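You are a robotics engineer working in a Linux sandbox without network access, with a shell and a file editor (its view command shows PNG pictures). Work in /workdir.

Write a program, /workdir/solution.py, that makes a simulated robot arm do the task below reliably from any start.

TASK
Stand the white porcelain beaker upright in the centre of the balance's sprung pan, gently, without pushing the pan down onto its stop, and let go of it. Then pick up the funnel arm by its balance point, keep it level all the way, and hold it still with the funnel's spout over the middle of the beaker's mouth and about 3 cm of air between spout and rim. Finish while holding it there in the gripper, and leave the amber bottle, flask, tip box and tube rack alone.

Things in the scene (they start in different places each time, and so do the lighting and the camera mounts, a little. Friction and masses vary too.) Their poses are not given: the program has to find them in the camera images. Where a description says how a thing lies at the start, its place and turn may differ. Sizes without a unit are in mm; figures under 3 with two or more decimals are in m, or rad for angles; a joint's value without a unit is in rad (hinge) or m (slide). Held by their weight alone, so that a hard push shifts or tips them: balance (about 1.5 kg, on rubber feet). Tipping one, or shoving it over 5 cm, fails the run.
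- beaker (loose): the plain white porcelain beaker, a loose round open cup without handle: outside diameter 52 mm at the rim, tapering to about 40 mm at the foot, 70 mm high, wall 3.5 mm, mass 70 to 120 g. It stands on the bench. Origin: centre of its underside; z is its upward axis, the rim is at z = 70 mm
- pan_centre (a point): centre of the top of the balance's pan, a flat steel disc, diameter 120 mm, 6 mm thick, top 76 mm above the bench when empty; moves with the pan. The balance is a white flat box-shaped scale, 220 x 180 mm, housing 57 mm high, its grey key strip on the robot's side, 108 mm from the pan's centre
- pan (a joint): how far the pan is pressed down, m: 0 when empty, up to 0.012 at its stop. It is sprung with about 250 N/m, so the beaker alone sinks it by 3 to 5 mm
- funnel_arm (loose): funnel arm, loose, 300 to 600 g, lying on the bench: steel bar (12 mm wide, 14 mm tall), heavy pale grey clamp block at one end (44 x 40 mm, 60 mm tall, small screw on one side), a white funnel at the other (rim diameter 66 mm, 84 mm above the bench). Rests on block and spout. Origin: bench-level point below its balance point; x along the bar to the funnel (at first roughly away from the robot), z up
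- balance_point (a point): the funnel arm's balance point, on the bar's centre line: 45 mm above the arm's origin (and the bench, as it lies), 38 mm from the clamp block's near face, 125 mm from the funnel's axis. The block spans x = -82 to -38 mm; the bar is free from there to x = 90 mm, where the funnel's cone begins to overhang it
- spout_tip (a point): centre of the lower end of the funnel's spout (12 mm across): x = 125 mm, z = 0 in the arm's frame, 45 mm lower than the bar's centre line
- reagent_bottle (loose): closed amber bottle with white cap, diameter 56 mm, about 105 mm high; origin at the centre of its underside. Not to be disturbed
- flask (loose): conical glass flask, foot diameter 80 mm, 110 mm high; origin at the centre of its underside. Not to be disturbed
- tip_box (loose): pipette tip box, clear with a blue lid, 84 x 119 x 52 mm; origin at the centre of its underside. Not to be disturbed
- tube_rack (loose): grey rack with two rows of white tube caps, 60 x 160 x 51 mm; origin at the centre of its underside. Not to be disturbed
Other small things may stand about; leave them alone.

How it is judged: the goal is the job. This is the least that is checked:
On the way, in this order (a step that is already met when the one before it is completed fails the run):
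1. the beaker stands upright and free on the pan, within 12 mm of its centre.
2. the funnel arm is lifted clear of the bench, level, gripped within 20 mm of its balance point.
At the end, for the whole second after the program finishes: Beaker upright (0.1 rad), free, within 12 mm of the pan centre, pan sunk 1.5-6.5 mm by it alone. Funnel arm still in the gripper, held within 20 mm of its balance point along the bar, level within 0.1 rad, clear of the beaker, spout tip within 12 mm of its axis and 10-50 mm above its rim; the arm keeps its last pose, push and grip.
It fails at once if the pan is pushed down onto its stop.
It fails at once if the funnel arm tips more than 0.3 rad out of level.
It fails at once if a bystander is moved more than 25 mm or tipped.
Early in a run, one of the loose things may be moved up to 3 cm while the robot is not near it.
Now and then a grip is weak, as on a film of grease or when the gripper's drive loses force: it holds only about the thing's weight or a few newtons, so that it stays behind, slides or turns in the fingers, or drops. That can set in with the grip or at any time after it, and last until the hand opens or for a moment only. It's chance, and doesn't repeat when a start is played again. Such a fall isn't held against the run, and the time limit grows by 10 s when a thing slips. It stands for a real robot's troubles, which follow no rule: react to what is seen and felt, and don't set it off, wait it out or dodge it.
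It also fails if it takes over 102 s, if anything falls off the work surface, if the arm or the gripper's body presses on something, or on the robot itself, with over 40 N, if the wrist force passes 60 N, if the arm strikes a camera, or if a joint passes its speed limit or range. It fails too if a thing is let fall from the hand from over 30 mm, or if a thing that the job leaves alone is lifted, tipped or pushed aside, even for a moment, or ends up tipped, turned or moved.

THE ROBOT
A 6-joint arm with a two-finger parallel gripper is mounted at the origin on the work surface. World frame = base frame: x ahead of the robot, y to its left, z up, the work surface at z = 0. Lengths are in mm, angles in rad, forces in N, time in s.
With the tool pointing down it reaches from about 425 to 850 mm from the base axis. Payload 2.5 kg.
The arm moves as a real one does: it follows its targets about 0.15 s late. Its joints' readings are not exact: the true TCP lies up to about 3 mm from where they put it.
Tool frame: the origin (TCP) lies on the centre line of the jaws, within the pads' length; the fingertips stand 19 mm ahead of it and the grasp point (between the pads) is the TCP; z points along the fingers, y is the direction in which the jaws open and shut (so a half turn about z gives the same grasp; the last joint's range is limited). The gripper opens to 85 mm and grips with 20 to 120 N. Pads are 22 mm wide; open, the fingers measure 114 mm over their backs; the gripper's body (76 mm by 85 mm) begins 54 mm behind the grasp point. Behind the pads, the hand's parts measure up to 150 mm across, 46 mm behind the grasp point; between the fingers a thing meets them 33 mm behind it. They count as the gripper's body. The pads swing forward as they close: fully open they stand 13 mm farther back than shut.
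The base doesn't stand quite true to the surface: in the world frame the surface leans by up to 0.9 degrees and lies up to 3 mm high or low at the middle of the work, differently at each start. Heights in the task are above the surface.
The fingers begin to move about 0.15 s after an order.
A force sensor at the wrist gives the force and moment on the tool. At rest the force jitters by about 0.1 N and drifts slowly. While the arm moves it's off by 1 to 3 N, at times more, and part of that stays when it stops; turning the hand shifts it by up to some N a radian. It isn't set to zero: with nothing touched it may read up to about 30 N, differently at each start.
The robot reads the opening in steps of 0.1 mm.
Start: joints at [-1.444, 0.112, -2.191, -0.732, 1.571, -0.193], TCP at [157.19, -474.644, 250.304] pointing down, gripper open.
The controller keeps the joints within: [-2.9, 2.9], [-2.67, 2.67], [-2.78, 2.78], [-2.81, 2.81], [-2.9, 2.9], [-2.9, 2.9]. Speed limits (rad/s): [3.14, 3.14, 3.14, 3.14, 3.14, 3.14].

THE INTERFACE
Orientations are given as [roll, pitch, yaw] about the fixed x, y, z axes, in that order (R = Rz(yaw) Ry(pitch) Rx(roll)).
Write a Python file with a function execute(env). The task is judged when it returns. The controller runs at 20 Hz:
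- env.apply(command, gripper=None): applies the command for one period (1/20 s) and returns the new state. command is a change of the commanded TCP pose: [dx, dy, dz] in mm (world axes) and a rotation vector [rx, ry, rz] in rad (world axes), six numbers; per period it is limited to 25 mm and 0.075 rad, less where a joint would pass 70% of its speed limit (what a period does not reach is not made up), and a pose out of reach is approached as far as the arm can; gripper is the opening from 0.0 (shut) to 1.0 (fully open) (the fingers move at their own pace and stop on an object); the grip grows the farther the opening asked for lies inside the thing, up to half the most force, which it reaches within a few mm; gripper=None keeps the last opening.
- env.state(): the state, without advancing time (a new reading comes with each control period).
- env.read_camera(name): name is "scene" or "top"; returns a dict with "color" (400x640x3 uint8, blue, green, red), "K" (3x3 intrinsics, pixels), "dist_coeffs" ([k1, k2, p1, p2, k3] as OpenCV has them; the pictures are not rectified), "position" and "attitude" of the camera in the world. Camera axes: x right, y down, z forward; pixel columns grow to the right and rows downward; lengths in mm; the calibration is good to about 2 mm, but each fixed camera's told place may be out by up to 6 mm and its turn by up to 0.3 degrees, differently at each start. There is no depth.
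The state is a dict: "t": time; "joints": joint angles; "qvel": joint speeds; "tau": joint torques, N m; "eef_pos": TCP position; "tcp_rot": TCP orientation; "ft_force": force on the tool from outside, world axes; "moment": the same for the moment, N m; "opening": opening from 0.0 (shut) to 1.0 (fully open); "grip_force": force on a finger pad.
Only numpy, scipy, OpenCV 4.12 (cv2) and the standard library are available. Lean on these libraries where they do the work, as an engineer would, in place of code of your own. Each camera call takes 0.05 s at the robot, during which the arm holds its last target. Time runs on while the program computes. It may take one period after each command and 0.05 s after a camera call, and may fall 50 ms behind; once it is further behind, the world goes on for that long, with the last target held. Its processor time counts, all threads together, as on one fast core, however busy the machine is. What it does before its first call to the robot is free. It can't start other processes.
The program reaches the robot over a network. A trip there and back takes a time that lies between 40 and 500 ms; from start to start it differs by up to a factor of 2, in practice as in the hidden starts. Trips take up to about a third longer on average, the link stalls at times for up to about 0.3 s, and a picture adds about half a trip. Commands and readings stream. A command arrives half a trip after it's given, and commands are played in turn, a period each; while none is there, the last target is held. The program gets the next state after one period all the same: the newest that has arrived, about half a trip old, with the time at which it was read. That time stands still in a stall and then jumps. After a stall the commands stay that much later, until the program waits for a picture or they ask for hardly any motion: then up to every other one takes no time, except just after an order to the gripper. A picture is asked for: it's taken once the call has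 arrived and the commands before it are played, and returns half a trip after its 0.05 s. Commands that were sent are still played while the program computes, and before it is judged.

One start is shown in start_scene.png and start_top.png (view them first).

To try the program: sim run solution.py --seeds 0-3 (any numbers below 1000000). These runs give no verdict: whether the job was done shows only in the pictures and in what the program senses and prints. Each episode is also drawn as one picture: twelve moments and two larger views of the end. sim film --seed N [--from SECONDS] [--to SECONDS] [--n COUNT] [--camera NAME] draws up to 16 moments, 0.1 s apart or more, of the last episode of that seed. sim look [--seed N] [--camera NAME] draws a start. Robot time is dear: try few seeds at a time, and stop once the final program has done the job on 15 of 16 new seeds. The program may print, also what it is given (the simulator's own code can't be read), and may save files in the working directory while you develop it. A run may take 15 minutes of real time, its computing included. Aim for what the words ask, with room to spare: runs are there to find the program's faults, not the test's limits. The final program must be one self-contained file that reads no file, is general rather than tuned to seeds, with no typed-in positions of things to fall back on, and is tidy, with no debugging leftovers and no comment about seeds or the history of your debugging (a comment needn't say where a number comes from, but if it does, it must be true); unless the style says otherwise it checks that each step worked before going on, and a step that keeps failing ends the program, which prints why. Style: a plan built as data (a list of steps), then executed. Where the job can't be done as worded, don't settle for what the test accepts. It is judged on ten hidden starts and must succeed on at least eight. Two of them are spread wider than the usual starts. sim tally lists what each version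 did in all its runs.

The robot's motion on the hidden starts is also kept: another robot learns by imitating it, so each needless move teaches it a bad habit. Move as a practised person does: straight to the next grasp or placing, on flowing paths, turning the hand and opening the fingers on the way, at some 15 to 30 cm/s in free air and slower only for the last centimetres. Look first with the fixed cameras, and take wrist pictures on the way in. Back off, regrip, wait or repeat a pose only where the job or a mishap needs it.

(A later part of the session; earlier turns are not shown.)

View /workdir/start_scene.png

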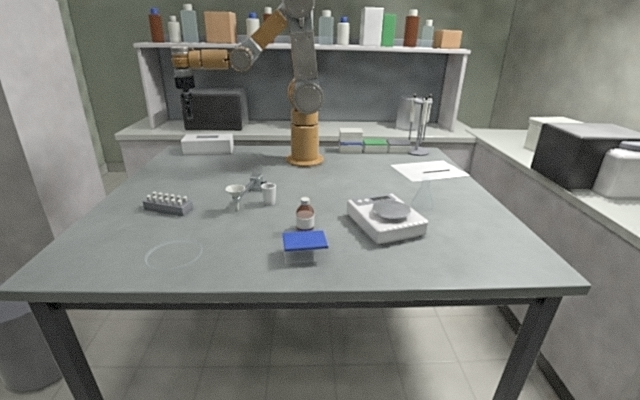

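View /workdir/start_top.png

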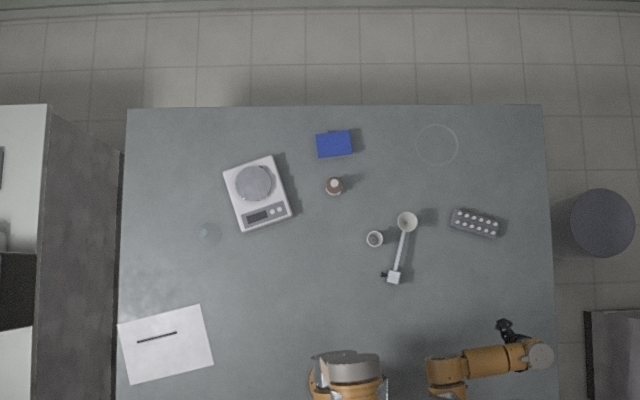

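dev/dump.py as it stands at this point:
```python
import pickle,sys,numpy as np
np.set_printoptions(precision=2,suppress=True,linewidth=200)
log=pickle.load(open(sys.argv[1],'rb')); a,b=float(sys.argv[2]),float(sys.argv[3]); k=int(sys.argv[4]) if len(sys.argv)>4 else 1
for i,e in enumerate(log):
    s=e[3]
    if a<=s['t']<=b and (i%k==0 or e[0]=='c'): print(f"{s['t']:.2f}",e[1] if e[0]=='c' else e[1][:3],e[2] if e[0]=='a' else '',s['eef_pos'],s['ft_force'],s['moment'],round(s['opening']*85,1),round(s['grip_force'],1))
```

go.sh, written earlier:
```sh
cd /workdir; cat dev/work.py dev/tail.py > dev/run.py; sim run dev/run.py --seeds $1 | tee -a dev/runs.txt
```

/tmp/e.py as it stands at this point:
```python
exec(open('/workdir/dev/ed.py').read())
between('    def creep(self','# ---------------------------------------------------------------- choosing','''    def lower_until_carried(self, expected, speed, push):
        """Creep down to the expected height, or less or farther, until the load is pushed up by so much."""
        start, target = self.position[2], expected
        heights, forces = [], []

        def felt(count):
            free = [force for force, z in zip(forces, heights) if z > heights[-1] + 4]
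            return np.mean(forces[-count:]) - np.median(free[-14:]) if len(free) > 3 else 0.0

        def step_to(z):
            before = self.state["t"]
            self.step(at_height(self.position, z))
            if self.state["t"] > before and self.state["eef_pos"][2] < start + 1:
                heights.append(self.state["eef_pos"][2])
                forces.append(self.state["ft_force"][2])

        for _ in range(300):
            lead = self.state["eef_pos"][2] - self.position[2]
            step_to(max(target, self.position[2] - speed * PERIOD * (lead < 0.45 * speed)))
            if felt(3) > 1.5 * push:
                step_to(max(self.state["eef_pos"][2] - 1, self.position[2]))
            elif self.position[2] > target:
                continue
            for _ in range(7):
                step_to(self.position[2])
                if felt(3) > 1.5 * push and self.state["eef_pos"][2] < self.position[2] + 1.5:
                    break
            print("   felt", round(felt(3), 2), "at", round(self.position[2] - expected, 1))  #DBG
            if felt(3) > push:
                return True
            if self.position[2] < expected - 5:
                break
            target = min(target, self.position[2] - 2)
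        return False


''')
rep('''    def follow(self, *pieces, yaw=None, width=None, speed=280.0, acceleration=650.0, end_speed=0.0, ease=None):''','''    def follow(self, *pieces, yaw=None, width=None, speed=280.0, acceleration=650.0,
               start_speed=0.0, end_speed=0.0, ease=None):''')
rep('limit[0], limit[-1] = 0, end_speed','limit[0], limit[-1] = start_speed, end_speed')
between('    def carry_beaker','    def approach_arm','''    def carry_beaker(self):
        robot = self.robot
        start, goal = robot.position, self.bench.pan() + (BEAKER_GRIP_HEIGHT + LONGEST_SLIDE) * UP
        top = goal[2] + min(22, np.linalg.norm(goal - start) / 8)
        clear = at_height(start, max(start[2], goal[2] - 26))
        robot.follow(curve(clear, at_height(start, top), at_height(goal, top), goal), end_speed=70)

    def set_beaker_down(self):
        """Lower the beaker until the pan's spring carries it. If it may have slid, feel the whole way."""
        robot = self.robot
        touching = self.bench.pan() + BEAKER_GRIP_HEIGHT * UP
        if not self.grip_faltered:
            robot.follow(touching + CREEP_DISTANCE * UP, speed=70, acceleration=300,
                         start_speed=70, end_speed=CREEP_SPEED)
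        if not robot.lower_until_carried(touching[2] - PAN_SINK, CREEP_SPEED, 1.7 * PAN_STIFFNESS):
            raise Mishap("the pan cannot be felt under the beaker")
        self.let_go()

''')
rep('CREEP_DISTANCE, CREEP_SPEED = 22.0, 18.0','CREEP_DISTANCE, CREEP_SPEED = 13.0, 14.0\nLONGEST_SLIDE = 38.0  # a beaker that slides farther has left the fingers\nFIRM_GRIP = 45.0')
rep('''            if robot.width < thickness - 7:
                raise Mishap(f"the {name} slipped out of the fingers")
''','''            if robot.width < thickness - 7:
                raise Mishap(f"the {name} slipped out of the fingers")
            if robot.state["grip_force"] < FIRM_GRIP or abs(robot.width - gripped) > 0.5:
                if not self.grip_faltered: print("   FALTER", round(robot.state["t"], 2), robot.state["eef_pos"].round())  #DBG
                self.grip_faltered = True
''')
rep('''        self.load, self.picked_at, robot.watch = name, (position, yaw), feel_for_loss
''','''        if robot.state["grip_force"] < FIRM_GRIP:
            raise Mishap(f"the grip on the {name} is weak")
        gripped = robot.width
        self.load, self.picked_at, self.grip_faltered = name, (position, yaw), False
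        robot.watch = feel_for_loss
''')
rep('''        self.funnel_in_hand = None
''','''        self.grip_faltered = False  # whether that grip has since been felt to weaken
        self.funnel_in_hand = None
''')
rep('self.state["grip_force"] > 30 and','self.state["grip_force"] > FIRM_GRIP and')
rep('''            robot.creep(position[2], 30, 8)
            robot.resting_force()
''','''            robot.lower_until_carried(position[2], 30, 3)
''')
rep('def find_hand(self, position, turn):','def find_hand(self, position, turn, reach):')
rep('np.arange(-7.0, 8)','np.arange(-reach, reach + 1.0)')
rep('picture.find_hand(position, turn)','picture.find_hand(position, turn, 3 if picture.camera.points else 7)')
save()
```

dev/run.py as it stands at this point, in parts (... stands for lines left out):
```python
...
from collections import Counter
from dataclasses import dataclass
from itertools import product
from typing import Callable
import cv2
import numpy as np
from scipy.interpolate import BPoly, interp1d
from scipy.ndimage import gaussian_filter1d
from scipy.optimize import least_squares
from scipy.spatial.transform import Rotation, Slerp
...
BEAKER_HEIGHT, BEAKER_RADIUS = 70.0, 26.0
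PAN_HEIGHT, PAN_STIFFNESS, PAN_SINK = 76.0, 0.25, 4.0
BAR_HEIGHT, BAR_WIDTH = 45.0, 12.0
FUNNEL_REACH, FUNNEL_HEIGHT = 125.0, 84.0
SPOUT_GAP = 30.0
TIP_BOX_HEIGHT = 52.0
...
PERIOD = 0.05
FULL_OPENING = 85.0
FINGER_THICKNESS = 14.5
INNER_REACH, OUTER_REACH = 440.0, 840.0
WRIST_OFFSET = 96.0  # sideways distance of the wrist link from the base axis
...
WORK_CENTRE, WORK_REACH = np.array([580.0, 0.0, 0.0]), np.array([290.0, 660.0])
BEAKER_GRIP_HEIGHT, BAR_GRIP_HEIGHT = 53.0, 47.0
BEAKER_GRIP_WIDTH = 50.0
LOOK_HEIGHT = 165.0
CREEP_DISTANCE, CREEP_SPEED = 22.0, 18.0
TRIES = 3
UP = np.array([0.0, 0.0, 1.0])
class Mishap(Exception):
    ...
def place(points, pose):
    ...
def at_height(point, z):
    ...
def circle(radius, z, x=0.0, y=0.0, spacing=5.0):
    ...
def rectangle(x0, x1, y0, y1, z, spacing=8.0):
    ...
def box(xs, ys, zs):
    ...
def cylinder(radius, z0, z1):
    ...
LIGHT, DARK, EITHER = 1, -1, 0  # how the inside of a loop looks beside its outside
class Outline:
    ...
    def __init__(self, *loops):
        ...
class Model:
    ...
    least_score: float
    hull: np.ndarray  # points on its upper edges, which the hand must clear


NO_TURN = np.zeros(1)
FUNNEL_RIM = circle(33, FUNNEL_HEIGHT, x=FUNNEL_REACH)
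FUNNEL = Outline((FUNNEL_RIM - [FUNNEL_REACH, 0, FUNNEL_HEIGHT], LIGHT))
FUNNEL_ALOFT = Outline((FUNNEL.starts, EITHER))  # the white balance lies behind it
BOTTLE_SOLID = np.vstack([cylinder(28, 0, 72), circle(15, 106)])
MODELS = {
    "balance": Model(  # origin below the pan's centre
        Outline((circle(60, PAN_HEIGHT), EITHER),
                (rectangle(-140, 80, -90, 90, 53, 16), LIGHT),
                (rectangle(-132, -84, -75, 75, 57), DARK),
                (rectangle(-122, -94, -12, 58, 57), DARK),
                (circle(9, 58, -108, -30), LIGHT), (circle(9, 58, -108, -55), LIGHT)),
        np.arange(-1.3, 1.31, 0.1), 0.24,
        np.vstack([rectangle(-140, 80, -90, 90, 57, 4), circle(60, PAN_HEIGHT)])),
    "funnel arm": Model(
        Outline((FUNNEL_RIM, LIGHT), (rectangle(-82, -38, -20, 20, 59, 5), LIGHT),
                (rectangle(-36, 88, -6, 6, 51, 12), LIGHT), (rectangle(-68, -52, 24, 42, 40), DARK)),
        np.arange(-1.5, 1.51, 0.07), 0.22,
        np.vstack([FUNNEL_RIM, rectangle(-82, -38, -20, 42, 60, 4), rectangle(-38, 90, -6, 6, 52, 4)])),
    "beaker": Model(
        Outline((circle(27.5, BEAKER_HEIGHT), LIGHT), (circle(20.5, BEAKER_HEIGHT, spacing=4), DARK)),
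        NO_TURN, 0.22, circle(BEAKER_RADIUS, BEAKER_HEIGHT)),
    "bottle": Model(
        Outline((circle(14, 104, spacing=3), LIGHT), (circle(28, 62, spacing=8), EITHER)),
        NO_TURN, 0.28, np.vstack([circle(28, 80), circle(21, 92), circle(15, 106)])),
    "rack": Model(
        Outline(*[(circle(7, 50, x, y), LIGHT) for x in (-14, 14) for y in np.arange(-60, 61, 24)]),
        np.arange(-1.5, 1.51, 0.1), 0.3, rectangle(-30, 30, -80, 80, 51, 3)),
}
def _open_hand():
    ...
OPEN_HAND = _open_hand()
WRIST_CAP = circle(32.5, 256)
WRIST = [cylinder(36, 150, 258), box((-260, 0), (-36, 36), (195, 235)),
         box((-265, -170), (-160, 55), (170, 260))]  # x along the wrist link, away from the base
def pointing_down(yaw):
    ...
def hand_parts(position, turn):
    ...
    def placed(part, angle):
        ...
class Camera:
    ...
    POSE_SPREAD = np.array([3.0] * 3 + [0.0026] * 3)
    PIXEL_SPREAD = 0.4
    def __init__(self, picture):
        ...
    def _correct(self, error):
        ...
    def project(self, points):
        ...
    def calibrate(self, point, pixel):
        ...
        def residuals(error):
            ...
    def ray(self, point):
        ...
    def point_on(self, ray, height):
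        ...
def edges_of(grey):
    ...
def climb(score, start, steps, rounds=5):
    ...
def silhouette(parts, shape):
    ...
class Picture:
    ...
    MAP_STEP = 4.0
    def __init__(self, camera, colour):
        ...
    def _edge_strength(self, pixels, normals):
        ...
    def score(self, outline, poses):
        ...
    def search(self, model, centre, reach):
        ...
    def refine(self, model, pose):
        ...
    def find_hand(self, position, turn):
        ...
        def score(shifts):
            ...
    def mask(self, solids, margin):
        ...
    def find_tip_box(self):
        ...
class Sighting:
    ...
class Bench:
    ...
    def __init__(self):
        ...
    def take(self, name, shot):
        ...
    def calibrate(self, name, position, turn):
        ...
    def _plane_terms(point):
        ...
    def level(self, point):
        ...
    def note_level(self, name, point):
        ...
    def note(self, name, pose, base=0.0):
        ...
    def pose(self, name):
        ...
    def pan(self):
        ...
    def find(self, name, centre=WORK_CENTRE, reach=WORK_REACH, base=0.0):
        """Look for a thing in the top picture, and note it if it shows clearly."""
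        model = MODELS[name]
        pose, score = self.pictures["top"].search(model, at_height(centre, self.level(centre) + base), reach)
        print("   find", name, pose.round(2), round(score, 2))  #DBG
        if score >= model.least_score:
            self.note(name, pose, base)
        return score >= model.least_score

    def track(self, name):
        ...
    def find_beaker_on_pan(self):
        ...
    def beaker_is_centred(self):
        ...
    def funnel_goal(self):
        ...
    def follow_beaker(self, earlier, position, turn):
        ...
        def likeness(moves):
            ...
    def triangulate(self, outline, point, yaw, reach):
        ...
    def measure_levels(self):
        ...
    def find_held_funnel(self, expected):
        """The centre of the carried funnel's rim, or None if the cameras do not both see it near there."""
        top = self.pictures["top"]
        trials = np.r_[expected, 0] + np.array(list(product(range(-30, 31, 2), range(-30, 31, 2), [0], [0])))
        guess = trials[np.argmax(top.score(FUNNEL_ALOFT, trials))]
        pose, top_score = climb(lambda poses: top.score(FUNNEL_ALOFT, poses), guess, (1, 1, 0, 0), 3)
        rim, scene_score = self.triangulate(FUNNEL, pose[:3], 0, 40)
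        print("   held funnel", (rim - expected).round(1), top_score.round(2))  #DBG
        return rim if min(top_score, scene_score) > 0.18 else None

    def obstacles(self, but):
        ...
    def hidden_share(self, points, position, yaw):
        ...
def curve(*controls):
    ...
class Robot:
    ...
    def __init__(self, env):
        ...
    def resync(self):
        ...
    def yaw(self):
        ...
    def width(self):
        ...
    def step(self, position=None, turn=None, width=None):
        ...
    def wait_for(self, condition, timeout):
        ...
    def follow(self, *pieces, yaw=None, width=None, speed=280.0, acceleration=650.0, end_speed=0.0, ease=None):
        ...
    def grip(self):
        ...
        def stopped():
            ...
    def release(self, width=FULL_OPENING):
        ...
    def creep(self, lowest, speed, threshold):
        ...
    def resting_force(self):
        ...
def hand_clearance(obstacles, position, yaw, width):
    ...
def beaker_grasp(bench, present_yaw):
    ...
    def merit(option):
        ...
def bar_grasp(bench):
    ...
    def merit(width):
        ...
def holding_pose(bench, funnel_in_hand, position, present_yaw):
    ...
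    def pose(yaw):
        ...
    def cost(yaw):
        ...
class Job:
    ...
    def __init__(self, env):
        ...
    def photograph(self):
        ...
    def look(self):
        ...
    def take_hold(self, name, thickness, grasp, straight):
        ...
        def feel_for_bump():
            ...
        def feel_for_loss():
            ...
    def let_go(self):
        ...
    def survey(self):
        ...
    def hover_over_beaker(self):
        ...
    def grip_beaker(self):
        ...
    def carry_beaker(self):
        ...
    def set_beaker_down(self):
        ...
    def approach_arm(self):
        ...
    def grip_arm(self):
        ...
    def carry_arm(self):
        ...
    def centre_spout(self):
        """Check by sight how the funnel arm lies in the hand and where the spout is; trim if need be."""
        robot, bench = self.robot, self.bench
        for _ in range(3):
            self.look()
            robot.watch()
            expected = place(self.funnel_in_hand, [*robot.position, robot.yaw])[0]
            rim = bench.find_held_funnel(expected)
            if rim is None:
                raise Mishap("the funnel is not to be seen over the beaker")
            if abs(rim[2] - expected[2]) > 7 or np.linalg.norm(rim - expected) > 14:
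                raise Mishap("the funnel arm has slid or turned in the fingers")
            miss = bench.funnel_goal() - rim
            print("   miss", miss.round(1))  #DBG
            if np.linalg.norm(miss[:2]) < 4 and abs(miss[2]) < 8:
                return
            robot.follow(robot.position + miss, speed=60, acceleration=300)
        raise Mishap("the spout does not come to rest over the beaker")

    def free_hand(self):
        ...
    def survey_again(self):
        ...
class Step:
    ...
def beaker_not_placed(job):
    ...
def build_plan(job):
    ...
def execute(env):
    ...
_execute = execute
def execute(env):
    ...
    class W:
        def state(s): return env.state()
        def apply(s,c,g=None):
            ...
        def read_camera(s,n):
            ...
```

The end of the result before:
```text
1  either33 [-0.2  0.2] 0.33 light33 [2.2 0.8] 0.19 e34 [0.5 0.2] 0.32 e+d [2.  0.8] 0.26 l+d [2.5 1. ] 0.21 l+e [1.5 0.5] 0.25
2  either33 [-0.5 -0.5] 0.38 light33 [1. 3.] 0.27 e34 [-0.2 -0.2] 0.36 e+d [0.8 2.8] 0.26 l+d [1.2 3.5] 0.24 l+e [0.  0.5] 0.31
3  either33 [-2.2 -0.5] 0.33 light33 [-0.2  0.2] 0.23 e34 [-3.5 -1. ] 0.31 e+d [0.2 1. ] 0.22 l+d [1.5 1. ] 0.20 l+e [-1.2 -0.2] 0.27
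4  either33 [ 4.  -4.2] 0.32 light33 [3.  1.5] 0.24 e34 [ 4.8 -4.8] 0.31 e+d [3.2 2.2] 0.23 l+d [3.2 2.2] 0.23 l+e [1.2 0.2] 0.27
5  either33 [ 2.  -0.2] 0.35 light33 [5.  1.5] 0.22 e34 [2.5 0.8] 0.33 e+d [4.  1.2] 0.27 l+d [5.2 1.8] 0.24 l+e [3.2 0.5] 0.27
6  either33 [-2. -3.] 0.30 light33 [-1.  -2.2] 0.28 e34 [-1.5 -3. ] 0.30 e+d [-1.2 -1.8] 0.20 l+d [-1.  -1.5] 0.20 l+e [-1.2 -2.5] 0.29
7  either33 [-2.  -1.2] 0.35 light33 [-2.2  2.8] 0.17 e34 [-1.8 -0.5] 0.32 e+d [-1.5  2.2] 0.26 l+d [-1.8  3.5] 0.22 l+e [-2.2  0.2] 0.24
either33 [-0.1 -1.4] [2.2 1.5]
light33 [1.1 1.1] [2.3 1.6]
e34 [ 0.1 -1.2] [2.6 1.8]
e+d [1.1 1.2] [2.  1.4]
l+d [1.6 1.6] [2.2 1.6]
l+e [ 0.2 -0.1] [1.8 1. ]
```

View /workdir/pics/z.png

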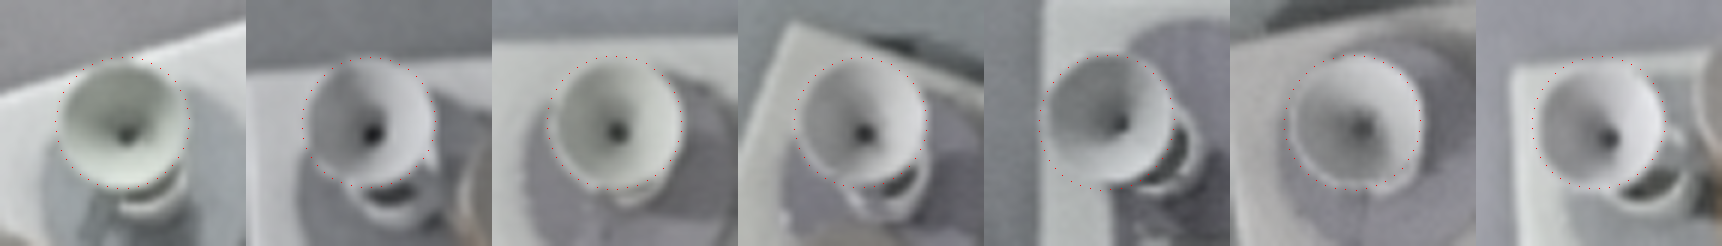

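```bash
cd /workdir; cat > /tmp/e.py <<'E'
exec(open('/workdir/dev/ed.py').read())
rep('FUNNEL_ALOFT = Outline((FUNNEL.starts, EITHER))  # the white balance lies behind it','FUNNEL_ALOFT = Outline((FUNNEL.starts, LIGHT), (FUNNEL.starts, EITHER))  # partly against the white balance')
rep('min(top_score, scene_score) > 0.18','min(top_score, scene_score) > 0.16')
rep('np.linalg.norm(miss[:2]) < 4 and','np.linalg.norm(miss[:2]) < 5 and')
rep('''        if score >= model.least_score:
''','''        if score >= model.least_score and name in self.sightings and np.linalg.norm((self.pose(name)-pose)[:2]) > 4 and abs(self.sightings[name].base-base)<1: print("   NUDGE", name, (pose-self.pose(name)).round(2))  #DBG
        if score >= model.least_score:
''')
save()
E
python3 /tmp/e.py; cat > dev/f.sh <<'E'
grep -E "^seed.*(ran|fail)|peaks|NUDGE|FALTER|Could|Giving|Done|felt|off centre|miss|held funnel|beaker moved|grasp|Trace|Error|File|LOG" | sed 's/(forces smoothed.*limit)//'
E
bash dev/go.sh 101-110 | bash dev/f.sh
```

```text
seed 101: ran (22.24 s, 1.01 s of it while the program computed)
  peaks : {'wrist_N': 4.8, 'joint_speed': 0.32}
       beaker grasp [673.5  31.8  53. ] -0.05 85.0 38.14800722180271
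       beaker moved [-22.5 -17. ] 0.85
       beaker grasp [650.2  17.7  47. ] -0.47 85.0 33.43472374848887
       FALTER 6.74 [651.  18.  47.]
       felt 0.03 at 21.2
       felt 0.4 at 7.4
       felt 0.7 at 0.0
       off centre [0. 2.]
       bar grasp [ 480.4 -233.1   42.7] 40 73.19110072870245
       held funnel [0.2 1.  0.5] 0.25
       miss [-0.1 -0.2 -0.5]
    Done: the beaker stands on the pan and the spout is held over it.
    LOG /workdir/data/r608006788.pkl
seed 102: ran (28.64 s, 1.14 s of it while the program computed)
  peaks : {'wrist_N': 13.27, 'joint_speed': 0.23}
       beaker grasp [623.   13.5  53. ] -0.18 85.0 40.72031422102169
       beaker moved [-18.25  -5.5 ] 0.8
       beaker grasp [601.7   7.   47.1] -0.29 85.0 35.24823547496264
       FALTER 6.35 [602.   7.  48.]
    Could not carry the beaker to the pan: the beaker slipped out of the fingers.
       felt 0.01 at 0.0
       felt 4.78 at -2.0
    Could not survey the bench again: the beaker is not to be seen standing anywhere.
    Could not survey the bench again: the beaker is not to be seen standing anywhere.
    Could not survey the bench again: the beaker is not to be seen standing anywhere.
    Giving up: that step has failed 3 times.
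    LOG /workdir/data/r632088580.pkl
seed 103: ran (21.08 s, 1.06 s of it while the program computed)
  peaks : {'wrist_N': 6.78, 'joint_speed': 0.32}
       beaker grasp [ 431.  -156.5   53. ] -0.65 85.0 41.82239210042828
       NUDGE funnel arm [15.75 20.75  0.   -0.  ]
       beaker moved [-0.75  0.  ] 0.98
       beaker grasp [ 430.5 -159.2   46. ] -0.55 85.0 39.61588389603634
       felt 1.51 at 2.6
       off centre [1.7 0.7]
       bar grasp [ 528.5 -281.6   40.8] 40 67.47701130847474
       held funnel [ 1.2  0.8 -2. ] 0.27
       miss [-1.2 -0.3  2. ]
    Done: the beaker stands on the pan and the spout is held over it.
    LOG /workdir/data/r603897207.pkl
seed 104: ran (20.98 s, 0.98 s of it while the program computed)
  peaks : {'wrist_N': 6.83, 'joint_speed': 0.34}
       beaker grasp [452.  -23.5  53. ] -0.05 85.0 40.94768896636432
       NUDGE balance [ -7.25 -21.     0.     0.  ]
       beaker moved [0.75 0.5 ] 0.89
       beaker grasp [453.3 -24.5  48.5] 0.65 85.0 41.85566402526708
       felt 0.98 at 0.0
       off centre [-0.8  0.2]
       bar grasp [ 477.7 -401.1   39.5] 28 7.594101028308327
       held funnel [ 0.  -1.1 -2. ] 0.25
       miss [0.2 1.7 2.1]
    Done: the beaker stands on the pan and the spout is held over it.
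    LOG /workdir/data/r604536632.pkl
seed 105: ran (21.15 s, 0.84 s of it while the program computed)
  peaks : {'wrist_N': 5.15, 'joint_speed': 0.31}
       beaker grasp [688.2 -97.5  53. ] -0.14 85.0 50.86245054579895
       NUDGE funnel arm [ -4.   -16.25   0.     0.  ]
       beaker moved [0.75 1.  ] 0.94
       beaker grasp [682.6 -96.5  54.3] -0.14 85.0 53.820155071261794
       felt 1.04 at 0.0
       off centre [2.5 2. ]
       bar grasp [ 442.1 -299.2   48. ] 40 54.784566929392014
       held funnel [ 1.5 -2.   0. ] 0.21
       miss [-1.5  2.5  0.1]
    Done: the beaker stands on the pan and the spout is held over it.
    LOG /workdir/data/r624966668.pkl
seed 106: ran (20.7 s, 0.99 s of it while the program computed)
  peaks : {'wrist_N': 6.02, 'joint_speed': 0.21}
       beaker grasp [593.3  19.2  53. ] 0.03 85.0 41.023950353779895
       NUDGE funnel arm [  5.75 -23.75  -0.01   0.  ]
       beaker moved [0. 0.] 0.9
       beaker grasp [591.3  22.7  49.4] 0.04 85.0 41.23414717618762
       felt 1.05 at 2.5
       off centre [1.8 0.5]
       bar grasp [ 510.1 -278.4   41.1] 40 56.80386633941628
       held funnel [ 3.2 -1.8  0. ] 0.21
       miss [-3.1  2.3  0.1]
    Done: the beaker stands on the pan and the spout is held over it.
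    LOG /workdir/data/r623133953.pkl
seed 107: ran (20.52 s, 1.05 s of it while the program computed)
  peaks : {'wrist_N': 5.23, 'joint_speed': 0.24}
       beaker grasp [543.8   4.5  53. ] 0.01 85.0 32.32439210347661
       beaker moved [0.75 0.5 ] 0.94
       beaker grasp [541.3   8.6  49.8] 0.02 85.0 33.02361507487791
       felt 0.67 at 0.0
       off centre [ 0.2 -2.3]
       bar grasp [ 472.5 -318.5   46.1] 40 20.77993686519441
       held funnel [ 1.7 -1.1 -1.5] 0.28
       miss [-1.6  1.7  1.6]
    Done: the beaker stands on the pan and the spout is held over it.
    LOG /workdir/data/r627284498.pkl
seed 108: ran (21.0 s, 1.02 s of it while the program computed)
  peaks : {'wrist_N': 6.78, 'joint_speed': 0.23}
       beaker grasp [ 549.5 -100.5   53. ] -0.18 85.0 43.760580652218096
       NUDGE balance [-22.25 -11.    -0.     0.  ]
       beaker moved [0.75 0.5 ] 0.96
       beaker grasp [548.3 -98.3  50.6] -0.18 85.0 43.92685420754241
       felt 1.17 at 3.2
       off centre [1.5 0.7]
       bar grasp [ 491.8 -327.8   43.9] 40 22.340880457283696
       held funnel [ 1.9  0.1 -1. ] 0.21
       miss [-1.8  0.3  1.1]
    Done: the beaker stands on the pan and the spout is held over it.
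    LOG /workdir/data/r641601043.pkl
seed 109: ran (19.27 s, 0.97 s of it while the program computed)
  peaks : {'wrist_N': 5.45, 'joint_speed': 0.42}
       beaker grasp [461.   17.7  53. ] 0.04 85.0 62.76421704068414
       NUDGE balance [27.5  7.  -0.  -0. ]
       beaker moved [-0.75 -2.  ] 0.7
       beaker grasp [460.6  21.8  52.6] 0.05 85.0 91.45701894620336
       felt 0.87 at 2.5
       off centre [ 0.2 -0.5]
       bar grasp [ 590.6 -181.5   47.1] 40 101.94844691337946
       held funnel [ 1.3  0.3 -1. ] 0.26
       miss [-1.   0.1  1.9]
    Done: the beaker stands on the pan and the spout is held over it.
    LOG /workdir/data/r642572350.pkl
seed 110: ran (33.99 s, 1.39 s of it while the program computed)
  peaks : {'wrist_N': 6.41, 'joint_speed': 0.5}
       beaker grasp [430.8 -63.5  53. ] -0.85 85.0 42.65911601097588
       beaker moved [ 0.  -0.5] 0.97
       beaker grasp [433.8 -63.1  47.6] -0.84 85.0 42.94065448711146
       FALTER 7.56 [475.  59. 171.]
       felt 1.05 at 6.6
       NUDGE balance [-13.   -21.25  -0.    -0.  ]
       off centre [12.5 20.3]
    Could not approach the funnel arm: the beaker stands off the pan's centre.
       beaker grasp [537.1 232.1 117.8] 0.41 85.0 29.884224318727604
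       beaker moved [-1.5  0. ] 0.89
       beaker grasp [536.9 231.6 119.6] 0.41 85.0 29.93039968894385
       felt 1.02 at 0.0
       NUDGE beaker [ -9.98 -22.47   0.06   0.  ]
       off centre [ 2.5 -3. ]
       bar grasp [ 503.4 -188.9   43.6] 40 100.69022450910037
       held funnel [-0.1  1.8 -3. ] 0.25
       miss [ 0.2 -1.6  3.1]
    Done: the beaker stands on the pan and the spout is held over it.
    LOG /workdir/data/r659412010.pkl
```

```bash
cd /workdir; python3 dev/dump.py data/r632088580.pkl 5.8 9.5 1; python3 dev/dump.py data/r608006788.pkl 6.4 7.5 1; python3 dev/dump.py data/r659412010.pkl 7.4 8.0 1; ls -t pics | head -12; sim film --seed 102 --from 6 --to 12 --n 16 --camera scene
```

View /workdir/pics/part_3_102.png

```text
5.80 [0. 0. 0.] None [601.32   6.63  48.61] [ 6.52 -4.37 -1.42] [-0.01 -0.02 -0.03] 85.0 0.0
5.85 [0. 0. 0.] None [601.41   6.7   47.61] [ 6.08 -4.77 -1.1 ] [ 0.   -0.02 -0.02] 85.0 0.0
5.90 [0. 0. 0.] None [601.66   6.69  47.42] [ 6.48 -5.05 -0.75] [-0.01 -0.02 -0.03] 82.6 0.0
5.95 [0. 0. 0.] None [601.9    6.67  47.51] [ 6.45 -4.99 -0.83] [-0.   -0.02 -0.03] 76.2 0.0
6.00 [0. 0. 0.] None [602.02   6.69  47.58] [ 6.21 -5.03 -0.74] [-0.02 -0.02 -0.03] 69.5 0.0
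6.05 [0. 0. 0.] None [602.02   6.69  47.54] [ 6.29 -4.99 -0.89] [-0.01 -0.02 -0.03] 62.4 0.0
6.10 [0. 0. 0.] None [601.99   6.71  47.47] [ 6.25 -5.17 -0.93] [-0.01 -0.01 -0.02] 55.0 0.0
6.15 [0. 0. 0.] None [602.63   6.57  48.23] [ 6.58 -5.19 -1.35] [-0.03 -0.09 -0.03] 49.9 62.2
6.20 [0. 0. 0.] None [602.71   6.63  48.06] [ 7.41 -5.28  3.51] [-0.07 -0.17 -0.02] 49.9 62.2
6.25 [0.   0.   0.89] None [602.67   6.63  48.07] [ 6.78 -4.94  2.16] [-0.01 -0.15 -0.02] 49.9 62.2
6.30 [0.   0.   2.24] None [602.74   6.61  48.07] [ 6.98 -4.96  2.12] [-0.06 -0.13 -0.02] 49.9 62.3
6.35 [0.   0.   3.89] None [602.41   6.62  47.65] [ 6.01 -5.36  2.59] [-0.06 -0.02 -0.02] 49.1 41.2
6.40 [0.   0.   5.46] None [602.35   6.64  47.55] [ 6.59 -5.    0.01] [-0.05 -0.08 -0.03] 49.7 18.6
6.45 [0.   0.   7.02] None [602.17   6.69  47.33] [ 6.64 -5.2  -0.29] [-0.05 -0.07 -0.03] 49.9 8.3
6.50 [0.   0.   8.58] None [601.69   6.75  47.27] [ 7.04 -5.25 -1.58] [-0.01 -0.09 -0.03] 49.9 7.4
6.55 [ 0.    0.   10.14] None [600.55   6.94  48.08] [ 5.96 -4.99 -2.86] [-0.02 -0.01 -0.03] 49.9 7.2
6.60 [ 0.   0.  11.7] None [600.15   7.    51.35] [ 6.68 -5.22 -2.59] [-0.   -0.01 -0.02] 49.9 7.0
6.65 [ 0.    0.   12.87] None [600.48   6.89  56.99] [ 6.41 -4.69 -2.16] [-0.02 -0.02 -0.03] 49.9 6.7
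6.70 [ 0.   0.  11.7] None [600.91   6.84  64.23] [ 6.5  -4.72 -1.43] [-0.   -0.03 -0.03] 49.9 6.2
6.75 [ 0.    0.   10.14] None [601.06   6.81  72.6 ] [ 5.6  -4.77 -0.93] [ 0.   -0.02 -0.02] 49.9 5.5
6.80 [-0.33  0.3   8.55] None [601.05   6.82  82.24] [ 5.9  -3.48 -1.13] [ 0.   -0.02 -0.02] 49.9 4.7
6.85 [-2.05  1.84  7.02] None [601.24   6.81  93.51] [ 5.69 -4.61 -0.64] [ 0.01 -0.01 -0.03] 44.0 0.0
6.90 [-3.95  3.56  6.45] None [601.71   6.73 105.85] [ 5.84 -5.19  1.45] [-0.01 -0.05 -0.03] 36.3 0.0
6.95 [ 0.   -0.    0.75] None [601.68   6.75 117.51] [ 5.42 -5.34 -1.22] [-0.01 -0.01 -0.02] 28.4 0.0
7.00 [ 0.01 -0.    1.5 ] None [601.44   6.84 127.86] [ 6.25 -3.92 -0.68] [-0.   -0.03 -0.03] 20.5 0.0
7.05 [ 0.02 -0.02  2.78] None [600.83   6.85 137.11] [ 6.28 -5.16 -1.83] [-0.05 -0.03 -0.03] 12.5 0.0
7.10 [ 0.07 -0.06  3.91] None [599.61   7.93 145.4 ] [ 7.3  -5.86  0.06] [-0.06 -0.01 -0.03] 4.3 0.0
7.15 [ 0.16 -0.15  5.02] None [598.47  10.   151.81] [ 6.21 -3.97  0.87] [ 0.04 -0.01 -0.03] 0.1 0.0
7.20 [ 0.33 -0.29  5.81] None [597.21  10.9  154.75] [ 6.22 -4.95 -0.24] [ 0.01 -0.   -0.03] 0.0 0.0
7.25 [ 0.47 -0.42  4.93] None [595.75  11.26 155.73] [ 5.77 -4.69 -1.49] [-0.01 -0.01 -0.03] 0.0 0.0
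7.30 [ 0.63 -0.57  3.76] None [594.54  11.66 157.14] [ 6.18 -5.2  -2.01] [-0.   -0.02 -0.03] 0.0 0.0
7.35 [ 1.27 -1.14  2.04] None [593.69  11.89 159.75] [ 6.03 -4.32 -2.72] [-0.01 -0.   -0.03] 0.0 0.0
7.40 [ 1.1  -0.99 -2.69] None [593.84  11.87 164.25] [ 5.75 -4.47 -1.9 ] [-0.01  0.01 -0.03] 0.0 0.0
7.45 [ 0.65 -0.58 -3.99] None [594.9   11.71 170.27] [ 6.6  -4.45 -0.93] [-0.01 -0.02 -0.03] 0.0 0.0
7.50 [ 0.53 -0.48 -5.16] None [596.    11.61 175.85] [ 6.13 -5.02 -1.46] [-0.01 -0.02 -0.03] 0.0 0.0
7.55 [ 0.43 -0.39 -6.3 ] None [597.15  11.42 180.11] [ 5.52 -4.58 -0.62] [ 0.01 -0.   -0.03] 0.0 0.0
7.60 [ 0.33 -0.3  -7.44] None [598.77  10.72 182.48] [ 6.76 -5.34  0.08] [ 0.   -0.03 -0.03] 0.0 0.0
7.65 [ 0.22 -0.2  -8.56] None [599.57   9.68 181.78] [ 6.6  -4.84 -0.08] [-0.03 -0.01 -0.02] 0.0 0.0
7.70 [ 0.1  -0.09 -9.68] None [600.01   9.05 178.4 ] [ 6.73 -4.74 -1.19] [-0.01 -0.02 -0.03] 0.0 0.0
7.75 [  0.01  -0.01 -10.6 ] None [600.72   8.39 173.38] [ 6.5  -4.14 -2.03] [-0.02 -0.02 -0.02] 0.0 0.0
7.80 [ 0.    0.   -9.87] None [601.57   7.68 167.51] [ 6.97 -5.52 -1.08] [-0.02 -0.02 -0.02] 0.0 0.0
7.85 [ 0.    0.   -8.76] None [601.95   7.34 160.17] [ 7.32 -4.21 -0.94] [-0.02 -0.02 -0.02] 0.0 0.0
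7.90 [ 0.    0.   -7.64] None [602.14   7.13 151.7 ] [ 7.23 -4.37 -1.29] [-0.01 -0.02 -0.02] 0.0 0.0
7.95 [ 0.    0.   -6.52] None [602.32   6.96 142.35] [ 6.42 -4.17  0.  ] [-0.02 -0.03 -0.03] 0.0 0.0
8.00 [ 0.   0.  -5.4] None [602.17   6.9  132.21] [ 6.51 -5.33 -0.19] [-0.02 -0.03 -0.03] 0.0 0.0
8.05 [ 0.    0.   -4.29] None [601.81   6.89 122.1 ] [ 6.27 -5.06 -2.9 ] [-0.01 -0.02 -0.03] 0.0 0.0
8.10 [ 0.    0.   -3.17] None [601.51   6.92 112.86] [ 5.53 -4.78 -3.17] [-0.01 -0.02 -0.02] 0.0 0.0
8.15 [ 0.    0.   -2.06] None [601.37   6.94 104.79] [ 6.42 -6.37 -0.95] [-0.01 -0.02 -0.03] 0.0 0.0
8.20 [0. 0. 0.] None [601.32   6.94  97.91] [ 7.51 -4.73 -1.1 ] [-0.01 -0.03 -0.02] 0.0 0.0
8.25 [0. 0. 0.] None [601.26   6.95  92.13] [ 6.63 -4.82 -1.79] [-0.01 -0.02 -0.02] 0.0 0.0
8.30 [ 0.   0.  -1.5] None [601.15   6.96  87.52] [ 6.52 -4.31 -1.24] [-0.01 -0.02 -0.02] 0.0 0.0
8.35 [ 0.   0.  -1.5] None [601.13   6.95  84.24] [ 6.   -4.93 -1.15] [-0.01 -0.03 -0.02] 0.0 0.0
8.40 [ 0.   0.  -1.5] None [601.13   6.93  82.35] [ 6.58 -4.78 -1.32] [-0.02 -0.02 -0.02] 0.0 0.0
8.45 [ 0.   0.  -1.5] None [601.45   6.87  81.93] [ 6.19 -4.79 -1.15] [-0.01 -0.02 -0.03] 0.0 0.0
8.50 [ 0.   0.  -1.5] None [602.07   6.83  82.05] [ 6.3  -5.16 -0.34] [-0.01 -0.04 -0.03] 0.0 0.0
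8.55 [ 0.   0.  -1.5] None [602.23   6.78  81.33] [ 6.13 -5.06 -0.7 ] [-0.01 -0.02 -0.03] 0.0 0.0
8.60 [ 0.   0.  -1.5] None [602.01   6.82  79.81] [ 6.04 -5.21 -0.95] [-0.01 -0.02 -0.02] 0.0 0.0
8.65 [ 0.   0.  -1.5] None [601.8    6.85  78.11] [ 6.24 -4.97 -0.71] [-0.01 -0.02 -0.02] 0.0 0.0
8.70 [ 0.   0.  -1.5] None [601.62   6.86  76.42] [ 6.15 -5.17 -0.68] [-0.01 -0.02 -0.03] 0.0 0.0
8.75 [ 0.   0.  -1.5] None [601.39   6.9   74.66] [ 6.56 -4.95 -0.64] [-0.01 -0.02 -0.03] 0.0 0.0
8.80 [ 0.   0.  -1.5] None [601.22   6.95  72.96] [ 6.5  -5.28 -1.08] [-0.01 -0.01 -0.03] 0.0 0.0
8.85 [ 0.   0.  -1.5] None [601.28   6.93  71.45] [ 6.32 -4.68 -0.99] [-0.01 -0.01 -0.03] 0.0 0.0
8.90 [ 0.   0.  -1.5] None [601.42   6.91  70.03] [ 6.03 -4.6  -0.72] [-0.01 -0.02 -0.03] 0.0 0.0
8.95 [ 0.   0.  -1.5] None [601.52   6.9   68.6 ] [ 6.1  -5.02 -0.14] [-0.01 -0.03 -0.03] 0.0 0.0
9.00 [ 0.   0.  -1.5] None [601.58   6.88  67.12] [ 6.55 -5.28 -0.43] [-0.01 -0.02 -0.03] 0.0 0.0
9.05 [ 0.   0.  -1.5] None [601.58   6.84  65.61] [ 6.35 -4.86 -0.65] [-0.01 -0.02 -0.02] 0.0 0.0
9.10 [ 0.   0.  -1.5] None [601.63   6.75  64.14] [ 6.47 -5.53 -0.5 ] [-0.01 -0.02 -0.02] 0.0 0.0
9.15 [ 0.   0.  -1.5] None [601.64   6.73  62.63] [ 6.38 -5.43 -0.49] [-0.01 -0.02 -0.02] 0.0 0.0
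9.20 [ 0.   0.  -1.5] None [601.66   6.73  61.15] [ 5.77 -5.54 -0.75] [-0.01 -0.02 -0.03] 0.0 0.0
9.25 [ 0.   0.  -1.5] None [601.66   6.71  59.64] [ 5.94 -5.4  -0.92] [-0.01 -0.02 -0.03] 0.0 0.0
9.30 [ 0.   0.  -1.5] None [601.68   6.72  58.15] [ 6.03 -4.75 -0.16] [-0.02 -0.02 -0.03] 0.0 0.0
9.35 [ 0.   0.  -1.5] None [601.69   6.72  56.67] [ 6.22 -4.99 -0.16] [-0.01 -0.02 -0.03] 0.0 0.0
9.40 [ 0.   0.  -1.5] None [601.7    6.72  55.18] [ 6.39 -4.77 -0.86] [-0.02 -0.02 -0.03] 0.0 0.0
9.45 [ 0.   0.  -0.5] None [601.71   6.71  53.67] [ 6.55 -4.77 -1.21] [-0.01 -0.02 -0.03] 0.0 0.0
9.50 [0. 0. 0.] None [601.71   6.72  52.17] [ 6.54 -5.39 -0.68] [-0.02 -0.02 -0.03] 0.0 0.0
6.44 [0. 0. 0.] None [650.55  17.84  47.48] [  5.41 -11.94  -2.7 ] [ 0.32  0.18 -0.16] 62.4 0.0
6.49 [0. 0. 0.] None [650.51  17.72  47.4 ] [  4.52 -12.06  -1.59] [ 0.17  0.36 -0.16] 55.0 0.9
6.54 [0. 0. 0.] None [651.19  17.71  48.2 ] [  6.32 -12.74  -3.09] [ 0.22  0.08 -0.16] 49.8 62.1
6.59 [0. 0. 0.] None [651.17  17.77  48.01] [  5.58 -11.87   2.73] [ 0.25  0.14 -0.15] 49.8 62.2
6.64 [0.  0.  0.9] None [651.15  17.76  48.02] [  5.35 -11.7   -0.35] [ 0.33  0.16 -0.15] 49.8 62.1
6.69 [0.   0.   2.35] None [651.18  17.76  48.01] [  5.25 -11.63   0.51] [ 0.27  0.24 -0.15] 49.8 62.2
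6.74 [0.   0.   4.04] None [650.67  17.77  47.27] [  5.2  -12.44  -2.79] [ 0.22  0.16 -0.15] 48.6 61.8
6.79 [0.   0.   5.67] None [650.28  17.89  46.58] [  5.25 -11.9   -2.86] [ 0.3   0.23 -0.15] 48.6 61.8
6.84 [0.   0.   7.29] None [650.56  17.88  47.01] [  5.58 -11.8   -3.13] [ 0.3   0.17 -0.15] 48.6 61.8
6.89 [0.   0.   8.91] None [650.04  17.89  46.87] [  5.83 -11.7   -3.97] [ 0.31  0.13 -0.15] 48.6 61.8
6.94 [ 0.    0.   10.53] None [648.79  18.    47.57] [  5.25 -12.04  -4.92] [ 0.31  0.2  -0.16] 48.6 61.8
6.99 [ 0.    0.   12.15] None [648.44  18.15  51.  ] [  5.1  -11.26  -5.48] [ 0.34  0.2  -0.16] 48.6 61.8
7.04 [ 0.    0.   12.68] None [648.87  18.05  56.99] [  5.81 -11.77  -4.27] [ 0.33  0.17 -0.16] 48.6 61.8
7.09 [ 0.    0.   11.12] None [649.41  17.91  64.73] [  5.35 -12.    -4.42] [ 0.31  0.17 -0.15] 48.6 61.8
7.14 [0.  0.  9.5] None [649.69  17.97  73.61] [  4.82 -12.7   -4.06] [ 0.33  0.16 -0.16] 48.6 61.8
7.19 [-0.8   0.81  7.78] None [649.65  17.98  83.61] [  4.63 -11.81  -3.54] [ 0.33  0.19 -0.16] 48.6 61.8
7.24 [-2.66  2.68  6.55] None [649.78  17.92  95.05] [  5.65 -11.78  -4.85] [ 0.33  0.2  -0.16] 48.6 61.8
7.29 [-4.62  4.65  6.08] None [650.29  17.91 107.42] [  4.59 -11.03  -2.52] [ 0.33  0.15 -0.16] 48.6 61.8
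7.34 [-6.41  6.46  5.39] None [650.35  17.93 118.86] [  3.61 -11.44  -2.39] [ 0.33  0.17 -0.16] 48.6 61.8
7.39 [-7.96  8.02  4.61] None [649.99  17.95 128.67] [  3.97 -12.05  -2.64] [ 0.33  0.16 -0.15] 48.6 61.8
7.44 [-9.26  9.33  3.82] None [649.24  18.19 137.36] [  4.53 -12.79  -4.07] [ 0.27  0.12 -0.16] 48.6 61.8
7.49 [-9.64  9.71  2.85] None [647.18  19.95 145.16] [  6.05 -13.15  -4.21] [ 0.22  0.11 -0.15] 48.6 61.8
7.42 [ 4.5  12.92  0.28] None [461.69  22.73 166.42] [-5.09 -0.94 -3.26] [ 0.04 -0.12 -0.09] 49.3 62.1
7.47 [ 4.51 12.92  0.11] None [466.47  35.54 168.53] [-3.86 -0.33 -3.71] [ 0.08 -0.16 -0.09] 49.3 62.1
7.52 [ 4.51 12.92 -0.07] None [470.91  48.25 169.84] [-4.5  -0.6  -3.35] [ 0.05 -0.15 -0.09] 49.3 62.1
7.56 [ 4.5  12.92 -0.26] None [474.55  58.97 170.62] [-4.1  -1.07 -2.36] [ 0.06 -0.15 -0.09] 48.7 64.9
7.62 [ 4.5  12.91 -0.47] None [479.66  73.93 171.45] [-4.54 -1.3  -3.19] [ 0.07 -0.14 -0.08] 48.7 64.9
7.67 [ 4.5  12.9  -0.71] None [484.11  86.76 172.  ] [-4.04 -1.53 -1.7 ] [ 0.07 -0.15 -0.09] 48.7 64.9
7.72 [ 4.4  12.61 -0.99] None [488.56  99.6  172.37] [-3.29 -1.05 -2.04] [ 0.06 -0.15 -0.09] 48.7 64.9
7.77 [ 3.92 11.23 -1.2 ] None [493.02 112.44 172.53] [-4.94 -1.08 -1.61] [ 0.06 -0.15 -0.09] 48.7 64.9
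7.82 [ 3.4   9.74 -1.41] None [497.48 125.29 172.54] [-3.8  -0.53 -3.37] [ 0.06 -0.15 -0.09] 48.7 64.9
7.87 [ 2.86  8.21 -1.63] None [501.96 138.14 172.36] [-2.47  0.29 -2.33] [ 0.07 -0.15 -0.09] 48.7 64.9
7.91 [ 2.32  6.66 -1.89] None [505.7  148.85 172.07] [-3.09 -0.39 -1.62] [ 0.07 -0.15 -0.09] 48.7 64.9
7.97 [ 1.72  4.94 -2.33] None [510.91 163.84 171.4 ] [-3.61 -0.79 -1.69] [ 0.06 -0.14 -0.09] 48.7 64.9
film_31_110.png
film_31_109.png
film_31_108.png
film_31_107.png
film_31_106.png
film_31_105.png
film_31_104.png
film_31_103.png
film_31_102.png
film_31_101.png
z.png
part_2_7.png
picture: /workdir/pics/part_3_102.png
```

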